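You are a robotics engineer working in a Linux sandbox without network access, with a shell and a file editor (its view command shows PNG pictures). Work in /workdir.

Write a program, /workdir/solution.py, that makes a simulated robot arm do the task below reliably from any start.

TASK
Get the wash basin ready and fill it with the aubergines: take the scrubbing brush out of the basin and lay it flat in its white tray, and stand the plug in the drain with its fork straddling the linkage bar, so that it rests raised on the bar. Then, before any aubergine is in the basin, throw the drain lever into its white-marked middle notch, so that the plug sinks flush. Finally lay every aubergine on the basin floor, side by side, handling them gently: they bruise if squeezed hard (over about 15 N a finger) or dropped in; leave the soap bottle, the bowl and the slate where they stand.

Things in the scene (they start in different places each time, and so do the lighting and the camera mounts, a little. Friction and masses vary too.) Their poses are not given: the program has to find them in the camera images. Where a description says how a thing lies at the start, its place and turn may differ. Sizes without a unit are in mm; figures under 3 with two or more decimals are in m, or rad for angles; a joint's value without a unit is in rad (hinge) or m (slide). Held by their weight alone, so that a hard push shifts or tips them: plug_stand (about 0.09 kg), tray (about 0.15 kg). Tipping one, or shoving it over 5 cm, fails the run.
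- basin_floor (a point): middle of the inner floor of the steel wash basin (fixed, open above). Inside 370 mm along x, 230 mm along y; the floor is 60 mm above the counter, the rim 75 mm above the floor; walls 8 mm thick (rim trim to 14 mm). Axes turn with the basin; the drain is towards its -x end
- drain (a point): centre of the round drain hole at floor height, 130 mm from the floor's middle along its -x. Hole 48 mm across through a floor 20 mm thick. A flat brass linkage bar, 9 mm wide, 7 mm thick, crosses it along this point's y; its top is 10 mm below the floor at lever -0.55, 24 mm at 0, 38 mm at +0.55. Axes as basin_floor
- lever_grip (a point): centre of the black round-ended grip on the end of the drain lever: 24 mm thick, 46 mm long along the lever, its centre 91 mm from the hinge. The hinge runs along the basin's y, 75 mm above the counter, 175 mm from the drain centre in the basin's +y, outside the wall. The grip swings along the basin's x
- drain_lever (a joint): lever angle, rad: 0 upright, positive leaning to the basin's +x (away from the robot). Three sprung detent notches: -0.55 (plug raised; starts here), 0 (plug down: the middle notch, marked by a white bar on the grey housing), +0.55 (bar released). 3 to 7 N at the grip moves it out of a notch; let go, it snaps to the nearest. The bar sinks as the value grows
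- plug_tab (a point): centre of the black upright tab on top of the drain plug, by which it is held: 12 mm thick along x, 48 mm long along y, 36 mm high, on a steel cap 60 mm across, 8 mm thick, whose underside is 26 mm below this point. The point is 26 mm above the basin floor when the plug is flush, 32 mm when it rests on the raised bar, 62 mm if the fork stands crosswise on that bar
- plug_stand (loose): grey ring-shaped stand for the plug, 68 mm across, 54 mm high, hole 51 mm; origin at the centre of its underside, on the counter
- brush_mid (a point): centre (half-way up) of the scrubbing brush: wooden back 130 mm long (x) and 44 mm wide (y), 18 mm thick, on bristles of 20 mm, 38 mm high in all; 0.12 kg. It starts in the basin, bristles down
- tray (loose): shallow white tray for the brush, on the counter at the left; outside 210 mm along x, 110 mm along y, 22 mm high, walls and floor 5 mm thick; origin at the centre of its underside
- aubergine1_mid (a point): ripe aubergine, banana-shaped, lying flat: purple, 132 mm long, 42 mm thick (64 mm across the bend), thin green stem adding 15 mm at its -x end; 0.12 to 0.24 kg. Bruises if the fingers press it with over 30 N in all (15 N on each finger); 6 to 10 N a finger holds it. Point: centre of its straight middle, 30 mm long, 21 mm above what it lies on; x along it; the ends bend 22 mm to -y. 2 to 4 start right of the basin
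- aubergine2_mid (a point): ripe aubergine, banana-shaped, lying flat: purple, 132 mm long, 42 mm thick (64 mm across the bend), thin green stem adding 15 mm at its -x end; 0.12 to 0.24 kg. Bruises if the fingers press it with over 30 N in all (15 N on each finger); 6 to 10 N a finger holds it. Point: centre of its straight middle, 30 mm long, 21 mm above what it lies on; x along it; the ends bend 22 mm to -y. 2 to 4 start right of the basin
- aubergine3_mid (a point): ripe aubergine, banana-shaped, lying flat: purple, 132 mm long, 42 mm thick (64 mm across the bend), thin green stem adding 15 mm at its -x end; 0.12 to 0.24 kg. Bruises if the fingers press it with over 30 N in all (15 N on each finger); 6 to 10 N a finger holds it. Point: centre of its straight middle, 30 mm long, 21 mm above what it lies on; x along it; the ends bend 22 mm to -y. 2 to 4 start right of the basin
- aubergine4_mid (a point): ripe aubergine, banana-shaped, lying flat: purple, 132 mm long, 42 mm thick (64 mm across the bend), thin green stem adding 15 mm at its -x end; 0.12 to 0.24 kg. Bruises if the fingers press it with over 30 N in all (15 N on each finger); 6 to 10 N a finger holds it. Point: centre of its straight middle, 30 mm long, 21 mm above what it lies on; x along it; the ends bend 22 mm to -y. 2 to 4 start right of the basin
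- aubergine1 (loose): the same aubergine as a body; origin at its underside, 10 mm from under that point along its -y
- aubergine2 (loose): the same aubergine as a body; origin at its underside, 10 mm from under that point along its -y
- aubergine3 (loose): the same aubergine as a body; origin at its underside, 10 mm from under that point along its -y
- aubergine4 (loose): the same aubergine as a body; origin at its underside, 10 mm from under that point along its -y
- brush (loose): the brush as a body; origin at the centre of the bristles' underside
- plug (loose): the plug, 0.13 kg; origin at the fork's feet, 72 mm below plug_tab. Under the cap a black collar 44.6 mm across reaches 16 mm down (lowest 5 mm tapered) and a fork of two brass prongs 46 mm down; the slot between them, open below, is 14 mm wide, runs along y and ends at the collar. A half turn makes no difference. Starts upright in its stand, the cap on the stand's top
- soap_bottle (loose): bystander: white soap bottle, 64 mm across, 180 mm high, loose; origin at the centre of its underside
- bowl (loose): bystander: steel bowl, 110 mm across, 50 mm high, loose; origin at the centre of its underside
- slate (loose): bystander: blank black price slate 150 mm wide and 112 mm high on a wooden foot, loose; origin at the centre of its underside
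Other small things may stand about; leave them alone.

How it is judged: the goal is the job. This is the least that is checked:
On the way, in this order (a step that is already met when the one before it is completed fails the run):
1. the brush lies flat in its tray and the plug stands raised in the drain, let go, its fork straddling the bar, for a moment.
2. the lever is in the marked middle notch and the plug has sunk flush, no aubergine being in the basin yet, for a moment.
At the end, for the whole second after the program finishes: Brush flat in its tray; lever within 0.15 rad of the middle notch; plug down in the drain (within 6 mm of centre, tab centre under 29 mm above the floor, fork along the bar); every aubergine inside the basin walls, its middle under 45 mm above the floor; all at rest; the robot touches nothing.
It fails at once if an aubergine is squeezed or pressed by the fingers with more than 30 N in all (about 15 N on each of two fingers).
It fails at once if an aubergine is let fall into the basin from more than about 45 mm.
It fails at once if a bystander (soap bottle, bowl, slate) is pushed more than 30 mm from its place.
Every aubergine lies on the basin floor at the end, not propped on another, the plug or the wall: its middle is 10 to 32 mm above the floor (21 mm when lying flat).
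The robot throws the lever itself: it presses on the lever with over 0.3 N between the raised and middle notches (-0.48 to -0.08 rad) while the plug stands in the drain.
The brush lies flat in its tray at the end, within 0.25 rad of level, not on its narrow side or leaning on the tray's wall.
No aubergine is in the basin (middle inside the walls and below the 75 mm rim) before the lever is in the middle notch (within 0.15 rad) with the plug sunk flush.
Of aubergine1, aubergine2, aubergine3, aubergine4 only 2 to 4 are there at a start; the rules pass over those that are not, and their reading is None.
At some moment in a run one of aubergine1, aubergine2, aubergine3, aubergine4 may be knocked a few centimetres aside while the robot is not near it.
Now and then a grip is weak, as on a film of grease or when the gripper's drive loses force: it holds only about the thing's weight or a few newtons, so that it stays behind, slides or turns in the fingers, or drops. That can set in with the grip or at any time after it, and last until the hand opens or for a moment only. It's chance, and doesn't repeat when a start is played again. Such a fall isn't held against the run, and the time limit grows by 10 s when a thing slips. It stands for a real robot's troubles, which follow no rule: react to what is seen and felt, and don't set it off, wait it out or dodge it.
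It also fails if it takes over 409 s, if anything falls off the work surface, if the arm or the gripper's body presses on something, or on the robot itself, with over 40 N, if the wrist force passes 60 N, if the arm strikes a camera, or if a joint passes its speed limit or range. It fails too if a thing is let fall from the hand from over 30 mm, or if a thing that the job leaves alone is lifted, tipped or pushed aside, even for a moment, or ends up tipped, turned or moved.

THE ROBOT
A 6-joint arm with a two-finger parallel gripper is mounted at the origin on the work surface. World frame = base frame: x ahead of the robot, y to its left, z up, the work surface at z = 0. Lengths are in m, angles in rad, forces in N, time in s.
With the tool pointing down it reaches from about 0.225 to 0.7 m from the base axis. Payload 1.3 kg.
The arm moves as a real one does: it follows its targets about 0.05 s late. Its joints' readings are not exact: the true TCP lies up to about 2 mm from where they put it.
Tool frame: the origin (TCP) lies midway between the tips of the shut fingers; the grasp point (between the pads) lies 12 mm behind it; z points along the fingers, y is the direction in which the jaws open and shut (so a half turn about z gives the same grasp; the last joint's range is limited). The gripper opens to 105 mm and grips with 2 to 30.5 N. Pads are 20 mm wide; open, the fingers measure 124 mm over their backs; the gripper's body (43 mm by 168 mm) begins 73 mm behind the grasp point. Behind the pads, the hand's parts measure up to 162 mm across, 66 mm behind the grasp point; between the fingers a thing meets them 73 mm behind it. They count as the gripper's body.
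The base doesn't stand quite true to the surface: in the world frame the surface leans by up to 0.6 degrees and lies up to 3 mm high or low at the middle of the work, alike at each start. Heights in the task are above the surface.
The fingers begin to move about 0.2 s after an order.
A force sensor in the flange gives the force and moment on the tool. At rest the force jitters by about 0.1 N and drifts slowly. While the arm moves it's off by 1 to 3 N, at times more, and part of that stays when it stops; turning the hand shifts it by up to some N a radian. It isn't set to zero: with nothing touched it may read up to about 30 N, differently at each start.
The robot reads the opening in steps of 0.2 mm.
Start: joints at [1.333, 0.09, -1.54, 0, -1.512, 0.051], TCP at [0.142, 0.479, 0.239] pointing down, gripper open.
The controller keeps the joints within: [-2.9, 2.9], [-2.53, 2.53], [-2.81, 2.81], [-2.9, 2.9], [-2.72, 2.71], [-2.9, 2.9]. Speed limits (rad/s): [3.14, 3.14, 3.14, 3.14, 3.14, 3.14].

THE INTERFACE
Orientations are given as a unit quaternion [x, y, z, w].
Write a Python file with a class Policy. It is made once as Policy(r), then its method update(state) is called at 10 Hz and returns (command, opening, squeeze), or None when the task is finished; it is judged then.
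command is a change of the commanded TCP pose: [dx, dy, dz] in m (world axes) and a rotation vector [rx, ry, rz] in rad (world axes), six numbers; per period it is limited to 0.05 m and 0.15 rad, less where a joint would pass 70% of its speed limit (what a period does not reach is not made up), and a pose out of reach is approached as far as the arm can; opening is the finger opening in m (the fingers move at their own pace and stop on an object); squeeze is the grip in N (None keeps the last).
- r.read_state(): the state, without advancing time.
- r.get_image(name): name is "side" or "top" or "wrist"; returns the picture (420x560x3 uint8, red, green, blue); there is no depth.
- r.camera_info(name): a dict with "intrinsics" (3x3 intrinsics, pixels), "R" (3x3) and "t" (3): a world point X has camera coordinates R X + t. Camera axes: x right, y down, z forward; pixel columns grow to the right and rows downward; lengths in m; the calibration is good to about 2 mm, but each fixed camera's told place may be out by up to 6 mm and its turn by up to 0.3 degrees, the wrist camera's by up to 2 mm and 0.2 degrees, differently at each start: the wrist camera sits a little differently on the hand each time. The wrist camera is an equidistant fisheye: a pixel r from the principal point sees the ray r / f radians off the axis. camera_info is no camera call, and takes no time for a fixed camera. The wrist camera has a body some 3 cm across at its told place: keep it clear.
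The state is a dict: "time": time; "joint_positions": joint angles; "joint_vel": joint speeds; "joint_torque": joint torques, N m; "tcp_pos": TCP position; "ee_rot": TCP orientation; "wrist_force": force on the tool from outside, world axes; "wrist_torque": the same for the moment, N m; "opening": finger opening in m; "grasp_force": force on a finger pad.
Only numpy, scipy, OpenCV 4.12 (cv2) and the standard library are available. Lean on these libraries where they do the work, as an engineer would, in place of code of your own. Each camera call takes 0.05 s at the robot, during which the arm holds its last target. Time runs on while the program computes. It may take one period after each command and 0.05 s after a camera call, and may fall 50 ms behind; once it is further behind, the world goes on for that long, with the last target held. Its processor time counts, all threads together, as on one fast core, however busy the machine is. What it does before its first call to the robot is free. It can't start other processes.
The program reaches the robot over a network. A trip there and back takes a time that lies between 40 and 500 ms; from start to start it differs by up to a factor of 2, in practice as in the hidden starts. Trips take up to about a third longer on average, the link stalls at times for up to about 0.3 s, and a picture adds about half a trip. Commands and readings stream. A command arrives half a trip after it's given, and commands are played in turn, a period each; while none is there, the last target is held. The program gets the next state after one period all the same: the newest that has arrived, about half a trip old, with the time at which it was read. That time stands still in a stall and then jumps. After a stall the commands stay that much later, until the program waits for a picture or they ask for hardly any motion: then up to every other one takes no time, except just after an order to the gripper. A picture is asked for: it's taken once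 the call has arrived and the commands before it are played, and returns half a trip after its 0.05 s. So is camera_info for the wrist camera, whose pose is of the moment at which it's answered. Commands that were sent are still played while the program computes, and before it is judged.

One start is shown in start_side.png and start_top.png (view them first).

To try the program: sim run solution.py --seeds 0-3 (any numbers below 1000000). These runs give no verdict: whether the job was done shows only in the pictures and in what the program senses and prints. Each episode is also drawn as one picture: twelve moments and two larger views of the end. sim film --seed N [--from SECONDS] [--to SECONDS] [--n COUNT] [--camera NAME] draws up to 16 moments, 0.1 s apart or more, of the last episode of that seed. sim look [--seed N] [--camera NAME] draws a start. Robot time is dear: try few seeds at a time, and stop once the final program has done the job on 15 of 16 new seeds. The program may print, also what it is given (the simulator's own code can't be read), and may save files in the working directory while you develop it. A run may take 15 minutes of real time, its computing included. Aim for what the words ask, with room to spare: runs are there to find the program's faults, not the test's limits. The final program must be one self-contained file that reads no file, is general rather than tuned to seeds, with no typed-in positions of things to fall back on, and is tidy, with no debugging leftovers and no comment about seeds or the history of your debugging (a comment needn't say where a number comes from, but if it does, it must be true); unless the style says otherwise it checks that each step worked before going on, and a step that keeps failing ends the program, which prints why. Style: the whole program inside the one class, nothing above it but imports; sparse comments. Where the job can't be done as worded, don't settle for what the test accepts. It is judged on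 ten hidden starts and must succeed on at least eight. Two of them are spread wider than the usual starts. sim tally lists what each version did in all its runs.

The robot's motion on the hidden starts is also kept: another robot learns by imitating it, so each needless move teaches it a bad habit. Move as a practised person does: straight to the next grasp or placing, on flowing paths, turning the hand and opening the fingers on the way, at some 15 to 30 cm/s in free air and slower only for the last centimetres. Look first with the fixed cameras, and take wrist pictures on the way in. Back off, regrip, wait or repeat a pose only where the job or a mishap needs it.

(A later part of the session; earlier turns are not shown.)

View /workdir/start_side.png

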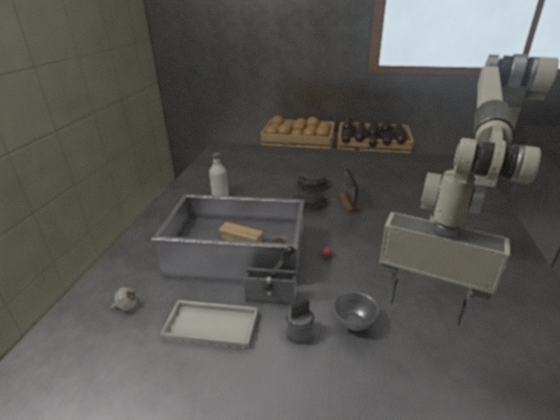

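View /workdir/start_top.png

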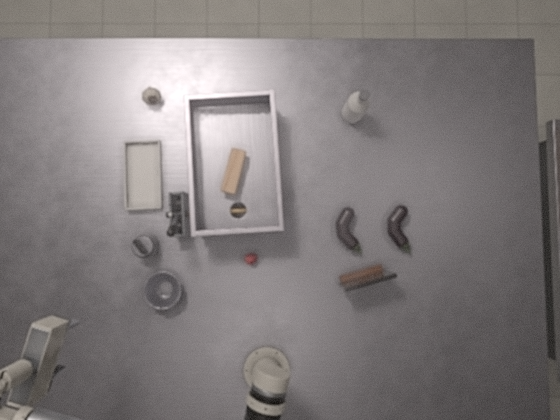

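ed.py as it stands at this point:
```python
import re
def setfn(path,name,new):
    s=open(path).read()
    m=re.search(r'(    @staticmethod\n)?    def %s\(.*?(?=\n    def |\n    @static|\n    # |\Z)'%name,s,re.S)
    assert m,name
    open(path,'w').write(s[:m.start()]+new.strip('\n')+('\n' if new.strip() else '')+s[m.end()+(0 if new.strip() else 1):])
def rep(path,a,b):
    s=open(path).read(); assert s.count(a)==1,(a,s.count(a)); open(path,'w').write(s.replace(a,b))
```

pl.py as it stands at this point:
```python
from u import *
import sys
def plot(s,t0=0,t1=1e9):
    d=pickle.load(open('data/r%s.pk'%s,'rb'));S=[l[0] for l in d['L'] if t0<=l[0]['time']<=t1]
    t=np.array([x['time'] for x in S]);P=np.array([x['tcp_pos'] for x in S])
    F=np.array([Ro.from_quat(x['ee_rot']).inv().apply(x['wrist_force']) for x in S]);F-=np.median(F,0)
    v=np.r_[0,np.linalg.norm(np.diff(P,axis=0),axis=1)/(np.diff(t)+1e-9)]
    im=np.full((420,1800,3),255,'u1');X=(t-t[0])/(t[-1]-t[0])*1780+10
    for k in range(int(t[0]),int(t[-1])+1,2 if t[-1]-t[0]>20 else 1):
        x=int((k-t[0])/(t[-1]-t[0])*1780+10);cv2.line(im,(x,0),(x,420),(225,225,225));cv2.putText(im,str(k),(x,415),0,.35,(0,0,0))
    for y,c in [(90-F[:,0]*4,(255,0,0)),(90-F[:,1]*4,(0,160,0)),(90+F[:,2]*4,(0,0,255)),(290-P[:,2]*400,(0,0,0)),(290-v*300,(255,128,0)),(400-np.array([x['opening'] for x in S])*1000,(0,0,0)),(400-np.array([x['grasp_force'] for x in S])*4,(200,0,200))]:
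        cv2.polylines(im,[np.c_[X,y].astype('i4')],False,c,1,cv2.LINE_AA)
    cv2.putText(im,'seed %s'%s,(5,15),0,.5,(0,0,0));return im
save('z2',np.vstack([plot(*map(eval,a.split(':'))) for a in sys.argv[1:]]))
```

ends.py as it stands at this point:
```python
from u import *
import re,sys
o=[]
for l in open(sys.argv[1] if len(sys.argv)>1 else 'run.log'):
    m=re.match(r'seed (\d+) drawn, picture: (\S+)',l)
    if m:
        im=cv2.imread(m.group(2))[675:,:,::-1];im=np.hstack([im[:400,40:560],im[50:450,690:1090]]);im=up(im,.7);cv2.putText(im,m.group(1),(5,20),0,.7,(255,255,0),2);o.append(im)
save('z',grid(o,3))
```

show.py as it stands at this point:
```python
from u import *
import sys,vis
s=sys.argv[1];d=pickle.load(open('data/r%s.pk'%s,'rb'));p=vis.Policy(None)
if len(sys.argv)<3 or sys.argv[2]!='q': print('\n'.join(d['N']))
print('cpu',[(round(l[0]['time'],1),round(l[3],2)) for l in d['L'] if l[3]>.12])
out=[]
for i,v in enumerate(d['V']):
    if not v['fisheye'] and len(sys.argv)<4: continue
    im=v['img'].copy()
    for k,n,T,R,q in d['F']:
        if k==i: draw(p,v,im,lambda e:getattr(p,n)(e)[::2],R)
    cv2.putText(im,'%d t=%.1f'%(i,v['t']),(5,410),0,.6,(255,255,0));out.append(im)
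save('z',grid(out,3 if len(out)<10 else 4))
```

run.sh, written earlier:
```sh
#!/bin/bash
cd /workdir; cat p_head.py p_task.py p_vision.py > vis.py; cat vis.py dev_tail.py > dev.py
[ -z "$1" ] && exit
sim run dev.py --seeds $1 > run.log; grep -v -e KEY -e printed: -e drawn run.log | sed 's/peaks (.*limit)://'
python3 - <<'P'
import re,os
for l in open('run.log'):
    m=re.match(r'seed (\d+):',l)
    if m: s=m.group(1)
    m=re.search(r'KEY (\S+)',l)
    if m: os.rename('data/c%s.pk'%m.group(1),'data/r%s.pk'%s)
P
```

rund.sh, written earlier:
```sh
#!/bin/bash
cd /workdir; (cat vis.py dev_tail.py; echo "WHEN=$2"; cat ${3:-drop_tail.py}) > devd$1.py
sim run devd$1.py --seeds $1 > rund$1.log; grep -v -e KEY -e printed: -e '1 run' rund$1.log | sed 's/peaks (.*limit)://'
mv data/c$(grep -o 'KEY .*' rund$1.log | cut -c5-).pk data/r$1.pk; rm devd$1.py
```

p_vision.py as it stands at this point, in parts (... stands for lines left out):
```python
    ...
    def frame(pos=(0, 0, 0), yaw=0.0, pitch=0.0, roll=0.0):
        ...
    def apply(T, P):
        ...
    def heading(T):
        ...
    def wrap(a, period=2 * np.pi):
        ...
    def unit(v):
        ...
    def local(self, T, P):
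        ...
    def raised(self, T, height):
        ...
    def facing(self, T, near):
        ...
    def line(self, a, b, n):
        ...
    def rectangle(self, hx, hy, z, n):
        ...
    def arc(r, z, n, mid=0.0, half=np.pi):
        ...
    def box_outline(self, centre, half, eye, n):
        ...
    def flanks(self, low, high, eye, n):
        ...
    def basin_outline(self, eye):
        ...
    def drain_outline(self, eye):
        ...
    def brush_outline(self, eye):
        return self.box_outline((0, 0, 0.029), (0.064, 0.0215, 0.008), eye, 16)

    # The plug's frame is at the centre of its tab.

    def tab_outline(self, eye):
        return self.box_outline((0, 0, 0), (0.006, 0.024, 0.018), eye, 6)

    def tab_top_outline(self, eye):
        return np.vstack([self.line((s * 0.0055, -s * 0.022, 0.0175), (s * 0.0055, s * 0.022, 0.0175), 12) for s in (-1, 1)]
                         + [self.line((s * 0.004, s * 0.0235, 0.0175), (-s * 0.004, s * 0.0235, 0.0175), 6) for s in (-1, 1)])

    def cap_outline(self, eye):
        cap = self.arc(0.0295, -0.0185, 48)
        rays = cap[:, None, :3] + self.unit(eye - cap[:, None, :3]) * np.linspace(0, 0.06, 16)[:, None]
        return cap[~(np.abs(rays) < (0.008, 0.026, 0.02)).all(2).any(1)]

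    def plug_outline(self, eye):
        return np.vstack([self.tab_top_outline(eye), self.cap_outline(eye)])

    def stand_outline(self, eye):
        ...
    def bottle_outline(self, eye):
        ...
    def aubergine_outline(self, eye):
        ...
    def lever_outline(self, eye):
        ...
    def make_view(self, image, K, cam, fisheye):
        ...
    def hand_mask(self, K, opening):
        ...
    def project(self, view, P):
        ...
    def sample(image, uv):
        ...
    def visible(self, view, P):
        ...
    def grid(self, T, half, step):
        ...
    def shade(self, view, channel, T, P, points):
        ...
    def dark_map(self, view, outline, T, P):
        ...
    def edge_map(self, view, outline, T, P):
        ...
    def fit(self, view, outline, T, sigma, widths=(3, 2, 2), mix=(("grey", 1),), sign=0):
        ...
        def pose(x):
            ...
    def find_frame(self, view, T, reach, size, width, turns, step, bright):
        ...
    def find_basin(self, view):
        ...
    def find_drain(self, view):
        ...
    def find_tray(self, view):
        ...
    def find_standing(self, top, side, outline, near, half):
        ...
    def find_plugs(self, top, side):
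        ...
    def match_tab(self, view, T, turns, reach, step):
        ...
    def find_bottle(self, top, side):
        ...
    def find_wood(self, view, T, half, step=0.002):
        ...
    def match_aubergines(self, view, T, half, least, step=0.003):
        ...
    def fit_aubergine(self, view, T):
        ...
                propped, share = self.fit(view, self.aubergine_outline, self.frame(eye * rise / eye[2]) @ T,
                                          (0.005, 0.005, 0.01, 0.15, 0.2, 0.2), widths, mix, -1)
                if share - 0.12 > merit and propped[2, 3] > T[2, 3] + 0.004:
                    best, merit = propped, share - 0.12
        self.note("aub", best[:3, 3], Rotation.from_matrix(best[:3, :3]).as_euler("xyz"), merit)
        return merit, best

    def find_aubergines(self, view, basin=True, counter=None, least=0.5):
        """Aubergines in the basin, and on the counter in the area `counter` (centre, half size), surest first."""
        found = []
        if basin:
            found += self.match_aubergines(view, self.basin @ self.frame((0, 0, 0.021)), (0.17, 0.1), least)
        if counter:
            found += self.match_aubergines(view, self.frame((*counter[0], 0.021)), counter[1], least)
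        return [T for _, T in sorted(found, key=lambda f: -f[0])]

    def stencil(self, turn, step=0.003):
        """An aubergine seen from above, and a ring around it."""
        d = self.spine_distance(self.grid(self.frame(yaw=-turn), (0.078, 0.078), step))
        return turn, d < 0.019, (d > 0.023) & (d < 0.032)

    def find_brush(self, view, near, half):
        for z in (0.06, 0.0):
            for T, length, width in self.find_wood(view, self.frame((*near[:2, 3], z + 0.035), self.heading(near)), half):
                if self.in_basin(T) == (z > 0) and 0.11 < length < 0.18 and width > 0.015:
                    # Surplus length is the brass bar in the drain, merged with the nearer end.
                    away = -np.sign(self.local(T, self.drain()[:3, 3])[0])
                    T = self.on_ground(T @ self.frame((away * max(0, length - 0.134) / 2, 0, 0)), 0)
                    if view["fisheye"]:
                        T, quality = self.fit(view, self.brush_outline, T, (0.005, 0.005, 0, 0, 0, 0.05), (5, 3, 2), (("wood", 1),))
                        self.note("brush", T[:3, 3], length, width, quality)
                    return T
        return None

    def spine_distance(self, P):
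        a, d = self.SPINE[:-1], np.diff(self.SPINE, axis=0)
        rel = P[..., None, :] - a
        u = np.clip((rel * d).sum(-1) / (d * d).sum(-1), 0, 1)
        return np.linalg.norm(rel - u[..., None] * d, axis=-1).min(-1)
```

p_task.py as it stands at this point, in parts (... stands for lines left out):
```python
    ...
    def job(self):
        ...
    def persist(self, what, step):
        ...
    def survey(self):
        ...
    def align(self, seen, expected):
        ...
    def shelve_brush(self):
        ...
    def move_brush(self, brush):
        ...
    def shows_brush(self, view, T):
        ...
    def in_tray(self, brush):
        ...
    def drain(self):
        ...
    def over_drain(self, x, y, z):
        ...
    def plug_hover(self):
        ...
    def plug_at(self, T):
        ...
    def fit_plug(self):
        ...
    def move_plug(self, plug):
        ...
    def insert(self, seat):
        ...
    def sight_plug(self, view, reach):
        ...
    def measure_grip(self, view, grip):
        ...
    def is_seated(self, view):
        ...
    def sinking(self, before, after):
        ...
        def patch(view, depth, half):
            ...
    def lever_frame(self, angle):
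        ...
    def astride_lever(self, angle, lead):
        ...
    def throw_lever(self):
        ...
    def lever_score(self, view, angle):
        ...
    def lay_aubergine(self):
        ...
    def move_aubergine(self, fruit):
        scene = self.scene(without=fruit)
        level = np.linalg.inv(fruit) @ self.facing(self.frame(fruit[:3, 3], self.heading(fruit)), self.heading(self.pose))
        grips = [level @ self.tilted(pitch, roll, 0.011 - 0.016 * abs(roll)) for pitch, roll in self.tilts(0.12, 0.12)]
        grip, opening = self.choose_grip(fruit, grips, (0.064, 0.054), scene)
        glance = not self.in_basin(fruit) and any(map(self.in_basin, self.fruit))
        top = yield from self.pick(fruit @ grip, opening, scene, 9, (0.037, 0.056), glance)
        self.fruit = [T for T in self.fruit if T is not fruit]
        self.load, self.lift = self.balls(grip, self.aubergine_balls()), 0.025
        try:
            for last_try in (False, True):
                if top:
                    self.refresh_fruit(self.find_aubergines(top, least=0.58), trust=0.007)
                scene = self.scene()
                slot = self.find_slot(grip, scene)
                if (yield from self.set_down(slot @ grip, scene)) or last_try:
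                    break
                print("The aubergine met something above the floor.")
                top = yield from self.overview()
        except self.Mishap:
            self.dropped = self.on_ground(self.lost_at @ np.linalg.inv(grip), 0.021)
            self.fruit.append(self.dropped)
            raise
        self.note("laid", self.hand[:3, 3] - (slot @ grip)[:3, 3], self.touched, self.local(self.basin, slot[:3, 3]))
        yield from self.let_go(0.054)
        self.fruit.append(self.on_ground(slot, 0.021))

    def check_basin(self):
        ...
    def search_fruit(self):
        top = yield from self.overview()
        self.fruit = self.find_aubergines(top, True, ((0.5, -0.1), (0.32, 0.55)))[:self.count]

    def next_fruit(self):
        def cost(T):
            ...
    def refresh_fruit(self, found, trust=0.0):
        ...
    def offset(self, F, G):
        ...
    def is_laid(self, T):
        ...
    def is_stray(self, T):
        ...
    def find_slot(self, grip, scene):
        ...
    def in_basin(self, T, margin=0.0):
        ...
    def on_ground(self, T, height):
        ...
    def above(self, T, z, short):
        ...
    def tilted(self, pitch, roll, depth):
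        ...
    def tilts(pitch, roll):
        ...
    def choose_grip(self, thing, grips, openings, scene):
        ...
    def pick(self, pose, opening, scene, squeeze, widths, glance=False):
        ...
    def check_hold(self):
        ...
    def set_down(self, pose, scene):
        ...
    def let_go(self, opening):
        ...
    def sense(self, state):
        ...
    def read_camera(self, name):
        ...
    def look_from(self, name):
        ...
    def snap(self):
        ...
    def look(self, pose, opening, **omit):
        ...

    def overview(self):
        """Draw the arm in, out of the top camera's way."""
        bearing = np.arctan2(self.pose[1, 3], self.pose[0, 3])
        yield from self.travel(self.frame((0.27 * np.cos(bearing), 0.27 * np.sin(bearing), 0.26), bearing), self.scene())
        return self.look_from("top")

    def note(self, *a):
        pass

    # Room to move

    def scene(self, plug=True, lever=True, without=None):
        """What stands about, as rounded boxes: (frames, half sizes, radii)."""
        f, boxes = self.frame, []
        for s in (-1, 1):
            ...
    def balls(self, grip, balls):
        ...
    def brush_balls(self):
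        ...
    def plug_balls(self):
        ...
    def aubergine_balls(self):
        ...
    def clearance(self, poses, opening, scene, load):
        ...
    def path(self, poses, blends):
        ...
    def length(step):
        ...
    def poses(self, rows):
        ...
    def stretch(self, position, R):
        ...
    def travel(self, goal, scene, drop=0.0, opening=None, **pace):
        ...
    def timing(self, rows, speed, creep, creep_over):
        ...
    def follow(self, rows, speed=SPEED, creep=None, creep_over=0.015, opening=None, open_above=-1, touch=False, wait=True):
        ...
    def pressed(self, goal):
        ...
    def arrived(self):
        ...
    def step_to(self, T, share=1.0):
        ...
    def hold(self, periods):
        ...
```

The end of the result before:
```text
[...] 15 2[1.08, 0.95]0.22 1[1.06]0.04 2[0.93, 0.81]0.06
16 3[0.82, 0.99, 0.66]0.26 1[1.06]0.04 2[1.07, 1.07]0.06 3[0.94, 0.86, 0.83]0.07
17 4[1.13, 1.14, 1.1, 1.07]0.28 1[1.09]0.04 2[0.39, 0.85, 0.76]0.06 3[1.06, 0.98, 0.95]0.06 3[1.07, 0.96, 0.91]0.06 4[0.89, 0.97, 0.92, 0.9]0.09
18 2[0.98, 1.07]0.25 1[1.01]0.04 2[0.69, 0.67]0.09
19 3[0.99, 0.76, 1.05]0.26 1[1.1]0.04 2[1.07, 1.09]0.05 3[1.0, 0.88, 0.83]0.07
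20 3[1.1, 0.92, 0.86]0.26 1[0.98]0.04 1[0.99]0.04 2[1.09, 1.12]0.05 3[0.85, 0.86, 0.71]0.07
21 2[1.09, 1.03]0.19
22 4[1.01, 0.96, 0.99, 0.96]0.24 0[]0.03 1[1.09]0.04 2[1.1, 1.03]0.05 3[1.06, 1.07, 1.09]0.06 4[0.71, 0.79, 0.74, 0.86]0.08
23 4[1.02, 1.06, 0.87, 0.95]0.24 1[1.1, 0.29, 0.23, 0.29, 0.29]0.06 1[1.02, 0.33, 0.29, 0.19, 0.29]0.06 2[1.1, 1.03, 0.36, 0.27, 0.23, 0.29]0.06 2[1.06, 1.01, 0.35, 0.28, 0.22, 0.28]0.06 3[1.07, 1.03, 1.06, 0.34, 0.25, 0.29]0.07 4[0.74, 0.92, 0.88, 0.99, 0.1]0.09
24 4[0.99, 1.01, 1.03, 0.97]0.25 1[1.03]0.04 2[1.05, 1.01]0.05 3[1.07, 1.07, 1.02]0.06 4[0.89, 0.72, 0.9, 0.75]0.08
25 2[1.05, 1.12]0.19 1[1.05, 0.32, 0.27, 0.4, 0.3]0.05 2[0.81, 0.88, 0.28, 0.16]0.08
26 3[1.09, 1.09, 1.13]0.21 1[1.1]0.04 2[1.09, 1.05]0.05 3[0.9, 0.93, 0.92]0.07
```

```bash
cd /workdir && python3 - <<'P'
from ed import *
rep('p_vision.py','counter=None, least=0.5)','counter=None, least=0.56)')
rep('p_task.py','self.find_aubergines(top, least=0.58), trust','self.find_aubergines(top), trust')
rep('p_task.py','(0.32, 0.55)))','(0.32, 0.55)), 0.5)')
P
./run.sh
cat > inj.py <<'P'
_B2=Policy
class Policy(_B2):
    used=set()
    def once(s,k):
        if k in WHEN and k not in s.used:
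            s.used.add(k); print('inject',k,s.state['time']); return True
    def insert(s,seat):
        if s.once('ins'): seat=s.frame(WHEN['ins'])@seat
        return (yield from super().insert(seat))
    def throw_lever(s):
        s.bad=WHEN['lev'] if s.once('lev') else None
        return (yield from super().throw_lever())
    def astride_lever(s,angle,lead):
        if s.bad is not None and lead>0.01: angle=-.55+(angle+.55)*s.bad
        return super().astride_lever(angle,lead)
    def sinking(s,a,b):
        r=super().sinking(a,b); s.ns=getattr(s,'ns',0)+1
        return 0 if 'sink' in WHEN and s.ns<=2 else r
    def find_slot(s,grip,scene):
        T=super().find_slot(grip,scene)
        if any(map(s.in_basin,s.fruit)) and s.once('block'): T=s.frame((WHEN['block'],0,0))@T
        return T
P
./rund.sh 30 "{'ins':(.007,0,0),'lev':0.2,'block':-.04}" inj.py & ./rund.sh 31 "{'ins':(0,.008,0),'lev':1.9,'sink':1}" inj.py; wait
```

```text
seed 30: ran (58.23 s, 0.72 s of it while the program computed)
   {'wrist_N': 36.49, 'joint_speed': 0.44}
    inject ins 17.7167
    The plug met something on its way into the drain.
    inject lev 24.7417
    28.5 s, throwing the lever: the lever was not seen in the middle notch.
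    inject block 45.275
    The aubergine met something above the floor.
    Done.
seed 30 drawn, picture: /workdir/pics/film_63_30.png
seed 31: ran (64.58 s, 1.02 s of it while the program computed)
   {'wrist_N': 13.53, 'joint_speed': 0.43}
    inject ins 16.825
    The plug met something on its way into the drain.
    inject lev 23.4667
    28.2 s, throwing the lever: the lever was not seen in the middle notch.
    33.1 s, throwing the lever: the plug had not sunk and was pressed down.
    Done.
seed 31 drawn, picture: /workdir/pics/film_64_31.png
```

```bash
cd /workdir && python3 pl.py 30 31; cat rund30.log rund31.log > x.log; python3 ends.py x.log; python3 show.py 30 q | tail -50 | cut -c1-170 | grep -v aub; python3 ends.py x.log
```

View /workdir/pics/z2.png

View /workdir/pics/z.png

```text
cpu [(0.0, 0.55), (12.1, 0.13)]
```

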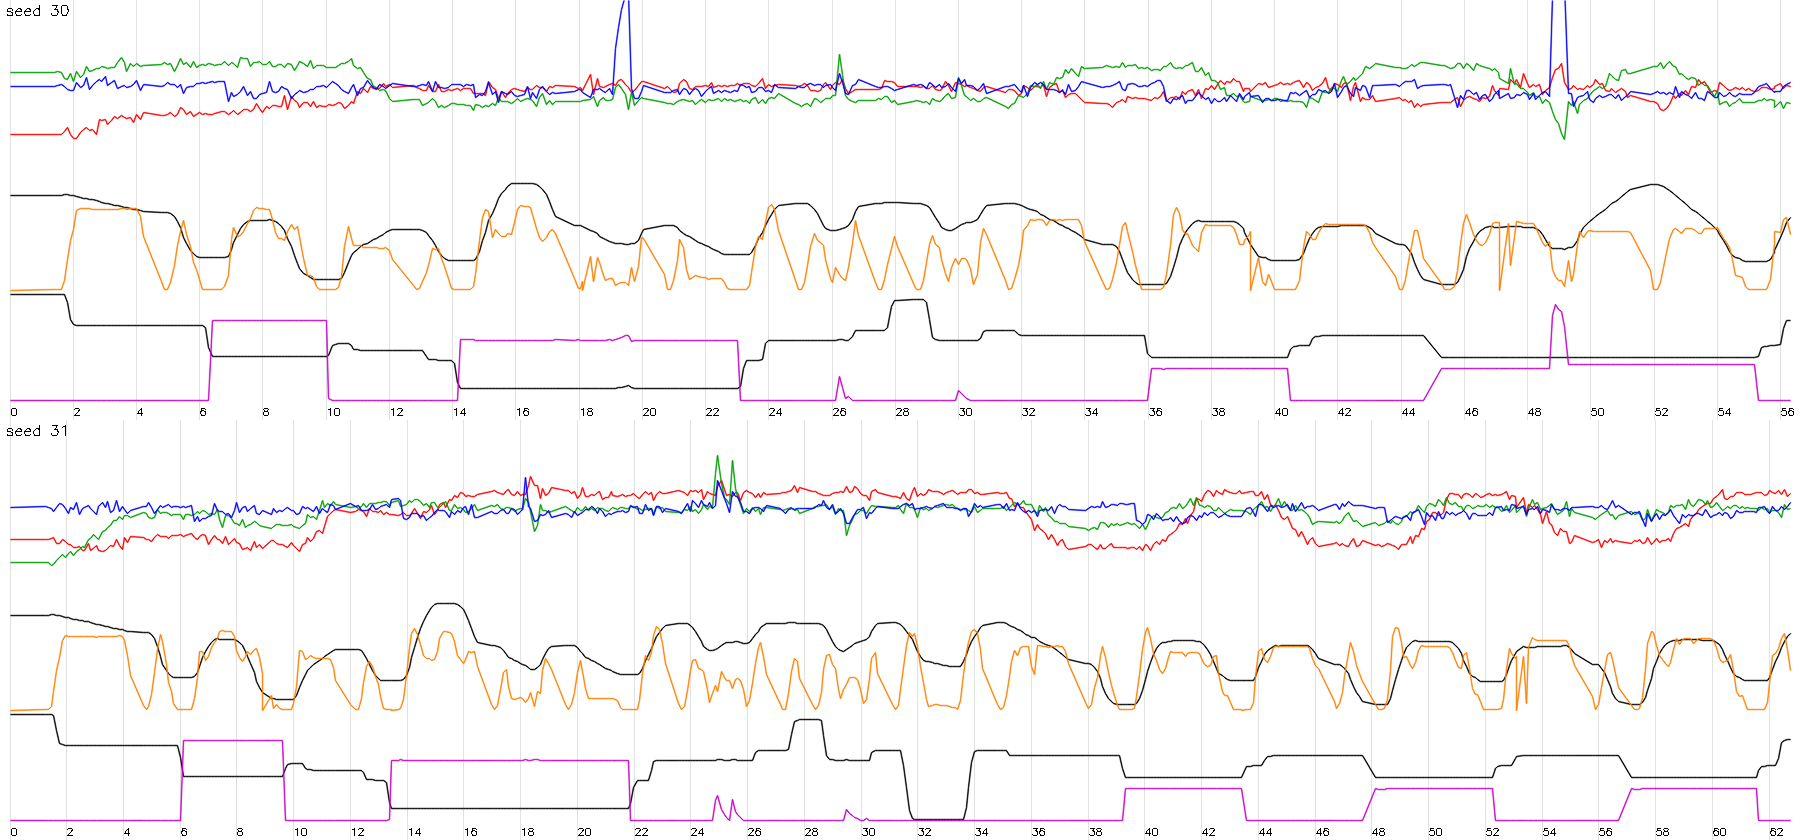

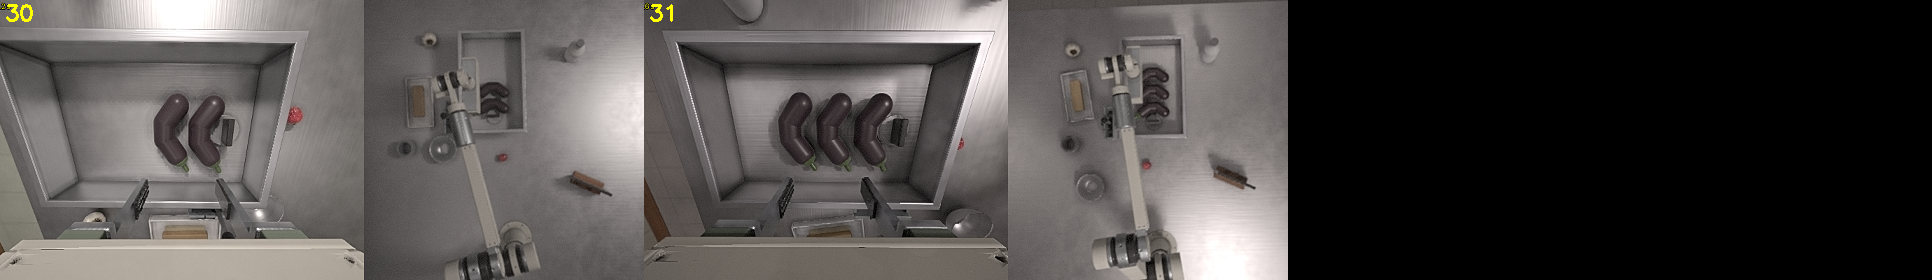

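```bash
cd /workdir && cat > build.py <<'P'
import re
s=''.join(open(f).read()+('\n' if f!='p_vision.py' and not open(f).read().endswith('\n\n') else '') for f in('p_head.py','p_task.py','p_vision.py'))
s=s.replace('    def note(self, *a):\n        pass\n\n','')
s=re.sub(r'^ *self\.note\(.*\n','',s,flags=re.M)
s=s.replace('T, quality = self.fit(view, self.brush_outline','T, _ = self.fit(view, self.brush_outline')
open('solution.py','w').write(s)
P
python3 build.py; python3 -m pyflakes solution.py; awk 'length>120{print NR": "$0}' solution.py; grep -n 'rectangle\|wrap(.*np.pi)' solution.py; wc -l solution.py; for f in $(grep -oP 'def \K\w+' solution.py); do n=$(grep -c "\b$f\b" solution.py); [ $n -lt 2 ] && echo unused $f; done
```

```text
326:         level = np.linalg.inv(fruit) @ self.facing(self.frame(fruit[:3, 3], self.heading(fruit)), self.heading(self.pose))
520:         yield from self.travel(self.frame((0.27 * np.cos(bearing), 0.27 * np.sin(bearing), 0.26), bearing), self.scene())
563:         body = [(x, y, z, 0.004) for y in np.linspace(-0.08, 0.08, 11) for x, z in ((-0.018, 0.085), (0, 0.082), (0.018, 0.085))]
564:         body += [(x, y, z, 0.004) for x in (-0.018, 0.018) for y in (-0.08, -0.04, 0, 0.04, 0.08) for z in (0.12, 0.155)]
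575:             gaps = np.minimum(gaps, np.sqrt(np.einsum("ijk,ijk->ij", outside, outside)) + np.minimum(deepest, 0) - radius)
592:             a, b = (rows[i] + (rows[j] - rows[i]) * min(cut / self.length(rows[j] - rows[i]), 0.5 if 0 < j < len(rows) - 1 else 1)
656:     def follow(self, rows, speed=SPEED, creep=None, creep_over=0.015, opening=None, open_above=-1, touch=False, wait=True):
686:         return np.linalg.norm(self.hand[:3, 3] - self.pose[:3, 3]) < 0.003 and np.abs(self.state["joint_vel"]).max() < 0.05
790:         return np.vstack([self.line((s * 0.0055, -s * 0.022, 0.0175), (s * 0.0055, s * 0.022, 0.0175), 12) for s in (-1, 1)]
791:                          + [self.line((s * 0.004, s * 0.0235, 0.0175), (-s * 0.004, s * 0.0235, 0.0175), 6) for s in (-1, 1)])
1107:             for T, length, width in self.find_wood(view, self.frame((*near[:2, 3], z + 0.035), self.heading(near)), half):
1113:                         T, _ = self.fit(view, self.brush_outline, T, (0.005, 0.005, 0, 0, 0, 0.05), (5, 3, 2), (("wood", 1),))
718:    def wrap(a, period=2 * np.pi):
735:        other = self.wrap(twist + np.pi)
746:    def rectangle(self, hx, hy, z, n):
775:        return np.vstack([self.rectangle(0.185 + w, 0.115 + w, 0.075, 24) for w in (0, 0.014)])
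1037:                yaw = self.wrap(np.radians(angle + 90 * (size[1] > size[0])), np.pi)
1121 solution.py
unused __init__
unused update
```

```bash
cd /workdir && python3 - <<'P'
from ed import *
t='p_task.py';v='p_vision.py'
rep(t,'''        level = np.linalg.inv(fruit) @ self.facing(self.frame(fruit[:3, 3], self.heading(fruit)), self.heading(self.pose))
''','''        flat = self.frame(fruit[:3, 3], self.heading(fruit))
        level = np.linalg.inv(fruit) @ self.facing(flat, self.heading(self.pose))
''')
rep(t,'''        yield from self.travel(self.frame((0.27 * np.cos(bearing), 0.27 * np.sin(bearing), 0.26), bearing), self.scene())
''','''        yield from self.travel(self.frame(yaw=bearing) @ self.frame((0.27, 0, 0.26)), self.scene())
''')
rep(t,'''        body = [(x, y, z, 0.004) for y in np.linspace(-0.08, 0.08, 11) for x, z in ((-0.018, 0.085), (0, 0.082), (0.018, 0.085))]
        body += [(x, y, z, 0.004) for x in (-0.018, 0.018) for y in (-0.08, -0.04, 0, 0.04, 0.08) for z in (0.12, 0.155)]
''','''        body = [(x, y, z, 0.004) for y in np.linspace(-0.08, 0.08, 11)
                for x, z in ((-0.018, 0.085), (0, 0.082), (0.018, 0.085))]
        body += [(x, y, z, 0.004) for y in np.linspace(-0.08, 0.08, 5) for x in (-0.018, 0.018) for z in (0.12, 0.155)]
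''')
rep(t,'''            gaps = np.minimum(gaps, np.sqrt(np.einsum("ijk,ijk->ij", outside, outside)) + np.minimum(deepest, 0) - radius)
''','''            distance = np.sqrt(np.einsum("ijk,ijk->ij", outside, outside)) + np.minimum(deepest, 0)
            gaps = np.minimum(gaps, distance - radius)
''')
rep(t,'''            a, b = (rows[i] + (rows[j] - rows[i]) * min(cut / self.length(rows[j] - rows[i]), 0.5 if 0 < j < len(rows) - 1 else 1)
                    for j, cut in zip((i - 1, i + 1), cuts[i]))
''','''            legs = [(rows[j] - rows[i], 0.5 if 0 < j < len(rows) - 1 else 1) for j in (i - 1, i + 1)]
            a, b = (rows[i] + leg * min(cut / self.length(leg), most) for (leg, most), cut in zip(legs, cuts[i]))
''')
rep(t,'opening=None, open_above=-1, touch=False, wait=True):','opening=None, open_above=-1,\n               touch=False, wait=True):')
rep(t,'''        return np.linalg.norm(self.hand[:3, 3] - self.pose[:3, 3]) < 0.003 and np.abs(self.state["joint_vel"]).max() < 0.05
''','''        lag = np.linalg.norm(self.hand[:3, 3] - self.pose[:3, 3])
        return lag < 0.003 and np.abs(self.state["joint_vel"]).max() < 0.05
''')
setfn(v,'tab_top_outline','''
    def tab_top_outline(self, eye):
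        z = 0.0175
        sides = [self.line((s * 0.0055, -s * 0.022, z), (s * 0.0055, s * 0.022, z), 12) for s in (-1, 1)]
        ends = [self.line((s * 0.004, s * 0.0235, z), (-s * 0.004, s * 0.0235, z), 6) for s in (-1, 1)]
        return np.vstack(sides + ends)
''')
setfn(v,'find_brush','''
    def find_brush(self, view, near, half):
        for z in (0.06, 0.0):
            plane = self.frame((*near[:2, 3], z + 0.035), self.heading(near))
            for T, length, width in self.find_wood(view, plane, half):
                if self.in_basin(T) == (z > 0) and 0.11 < length < 0.18 and width > 0.015:
                    # Surplus length is the brass bar in the drain, merged with the nearer end.
                    away = -np.sign(self.local(T, self.drain()[:3, 3])[0])
                    T = self.on_ground(T @ self.frame((away * max(0, length - 0.134) / 2, 0, 0)), 0)
                    if view["fisheye"]:
                        T, _ = self.fit(view, self.brush_outline, T, (0.005, 0.005, 0, 0, 0, 0.05), (5, 3, 2),
                                        (("wood", 1),))
                    return T
        return None
''')
P
./run.sh; python3 build.py; awk 'length>120{print NR": "$0}' solution.py; grep -n -B2 -A1 '^    # ' solution.py | head -60; sim run solution.py --seeds 100-103 | tee f1.log; python3 ends.py f1.log
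```

View /workdir/pics/z.png

```text
20-        """The job can't go on."""
21-
22:    # The counter's height, pitch and roll in the robot's base frame, measured by touch.
23-    COUNTER = (0.005, 0.0037, -0.0066)
--
50-        return None
51-
52:    # The job
53-
--
101-        self.aligned = True
102-
103:    # The brush
104-
--
156-        return (np.abs(self.local(self.tray, corners)[:, :2]) < (0.105, 0.055)).all()
157-
158:    # The plug
159-
--
267-            patch(after, depth, 0.037), plug, cv2.TM_CCORR_NORMED, mask=disc).max())
268-
269:    # The lever
270-
--
299-        return self.dark_map(view, self.lever_outline, T, self.grid(self.frame(T[:3, 3]), (0.005, 0.005), 0.001)).max()
300-
301:    # The aubergines
302-
--
413-        raise self.Failure("there is no room for another aubergine")
414-
415:    # Handling
416-
--
485-        yield from self.hold(4)
486-
487:    # Sensing
488-
--
522-        return self.look_from("top")
523-
524:    # Room to move
525-
--
579-        return (gaps - balls[:, 3]).min(1)
580-
581:    # Motion
582-
--
703-            yield np.zeros(6)
704-
705:    # Geometry
706-
--
742-        return T @ self.frame(yaw=np.pi * np.argmin(cost))
743-
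744:    # An outline is an array of rows (point, tangent) in the thing's own frame.
745-
--
seed 100: ran (61.85 s, 0.92 s of it while the program computed)
  peaks (forces smoothed over 0.04 s; joint_speed as a share of its limit): {'wrist_N': 12.36, 'joint_speed': 0.58}
  printed:
    Done.
seed 101: ran (46.06 s, 0.8 s of it while the program computed)
  peaks (forces smoothed over 0.04 s; joint_speed as a share of its limit): {'wrist_N': 12.09, 'joint_speed': 0.42}
  printed:
    Done.
seed 102: ran (54.15 s, 0.84 s of it while the program computed)
  peaks (forces smoothed over 0.04 s; joint_speed as a share of its limit): {'wrist_N': 11.81, 'joint_speed': 0.41}
  printed:
    Done.
seed 103: ran (55.58 s, 0.78 s of it while the program computed)
  peaks (forces smoothed over 0.04 s; joint_speed as a share of its limit): {'wrist_N': 12.58, 'joint_speed': 0.38}
  printed:
    Done.
seed 100 drawn, picture: /workdir/pics/film_68_100.png
seed 101 drawn, picture: /workdir/pics/film_68_101.png
seed 102 drawn, picture: /workdir/pics/film_68_102.png
seed 103 drawn, picture: /workdir/pics/film_68_103.png
4 run
```

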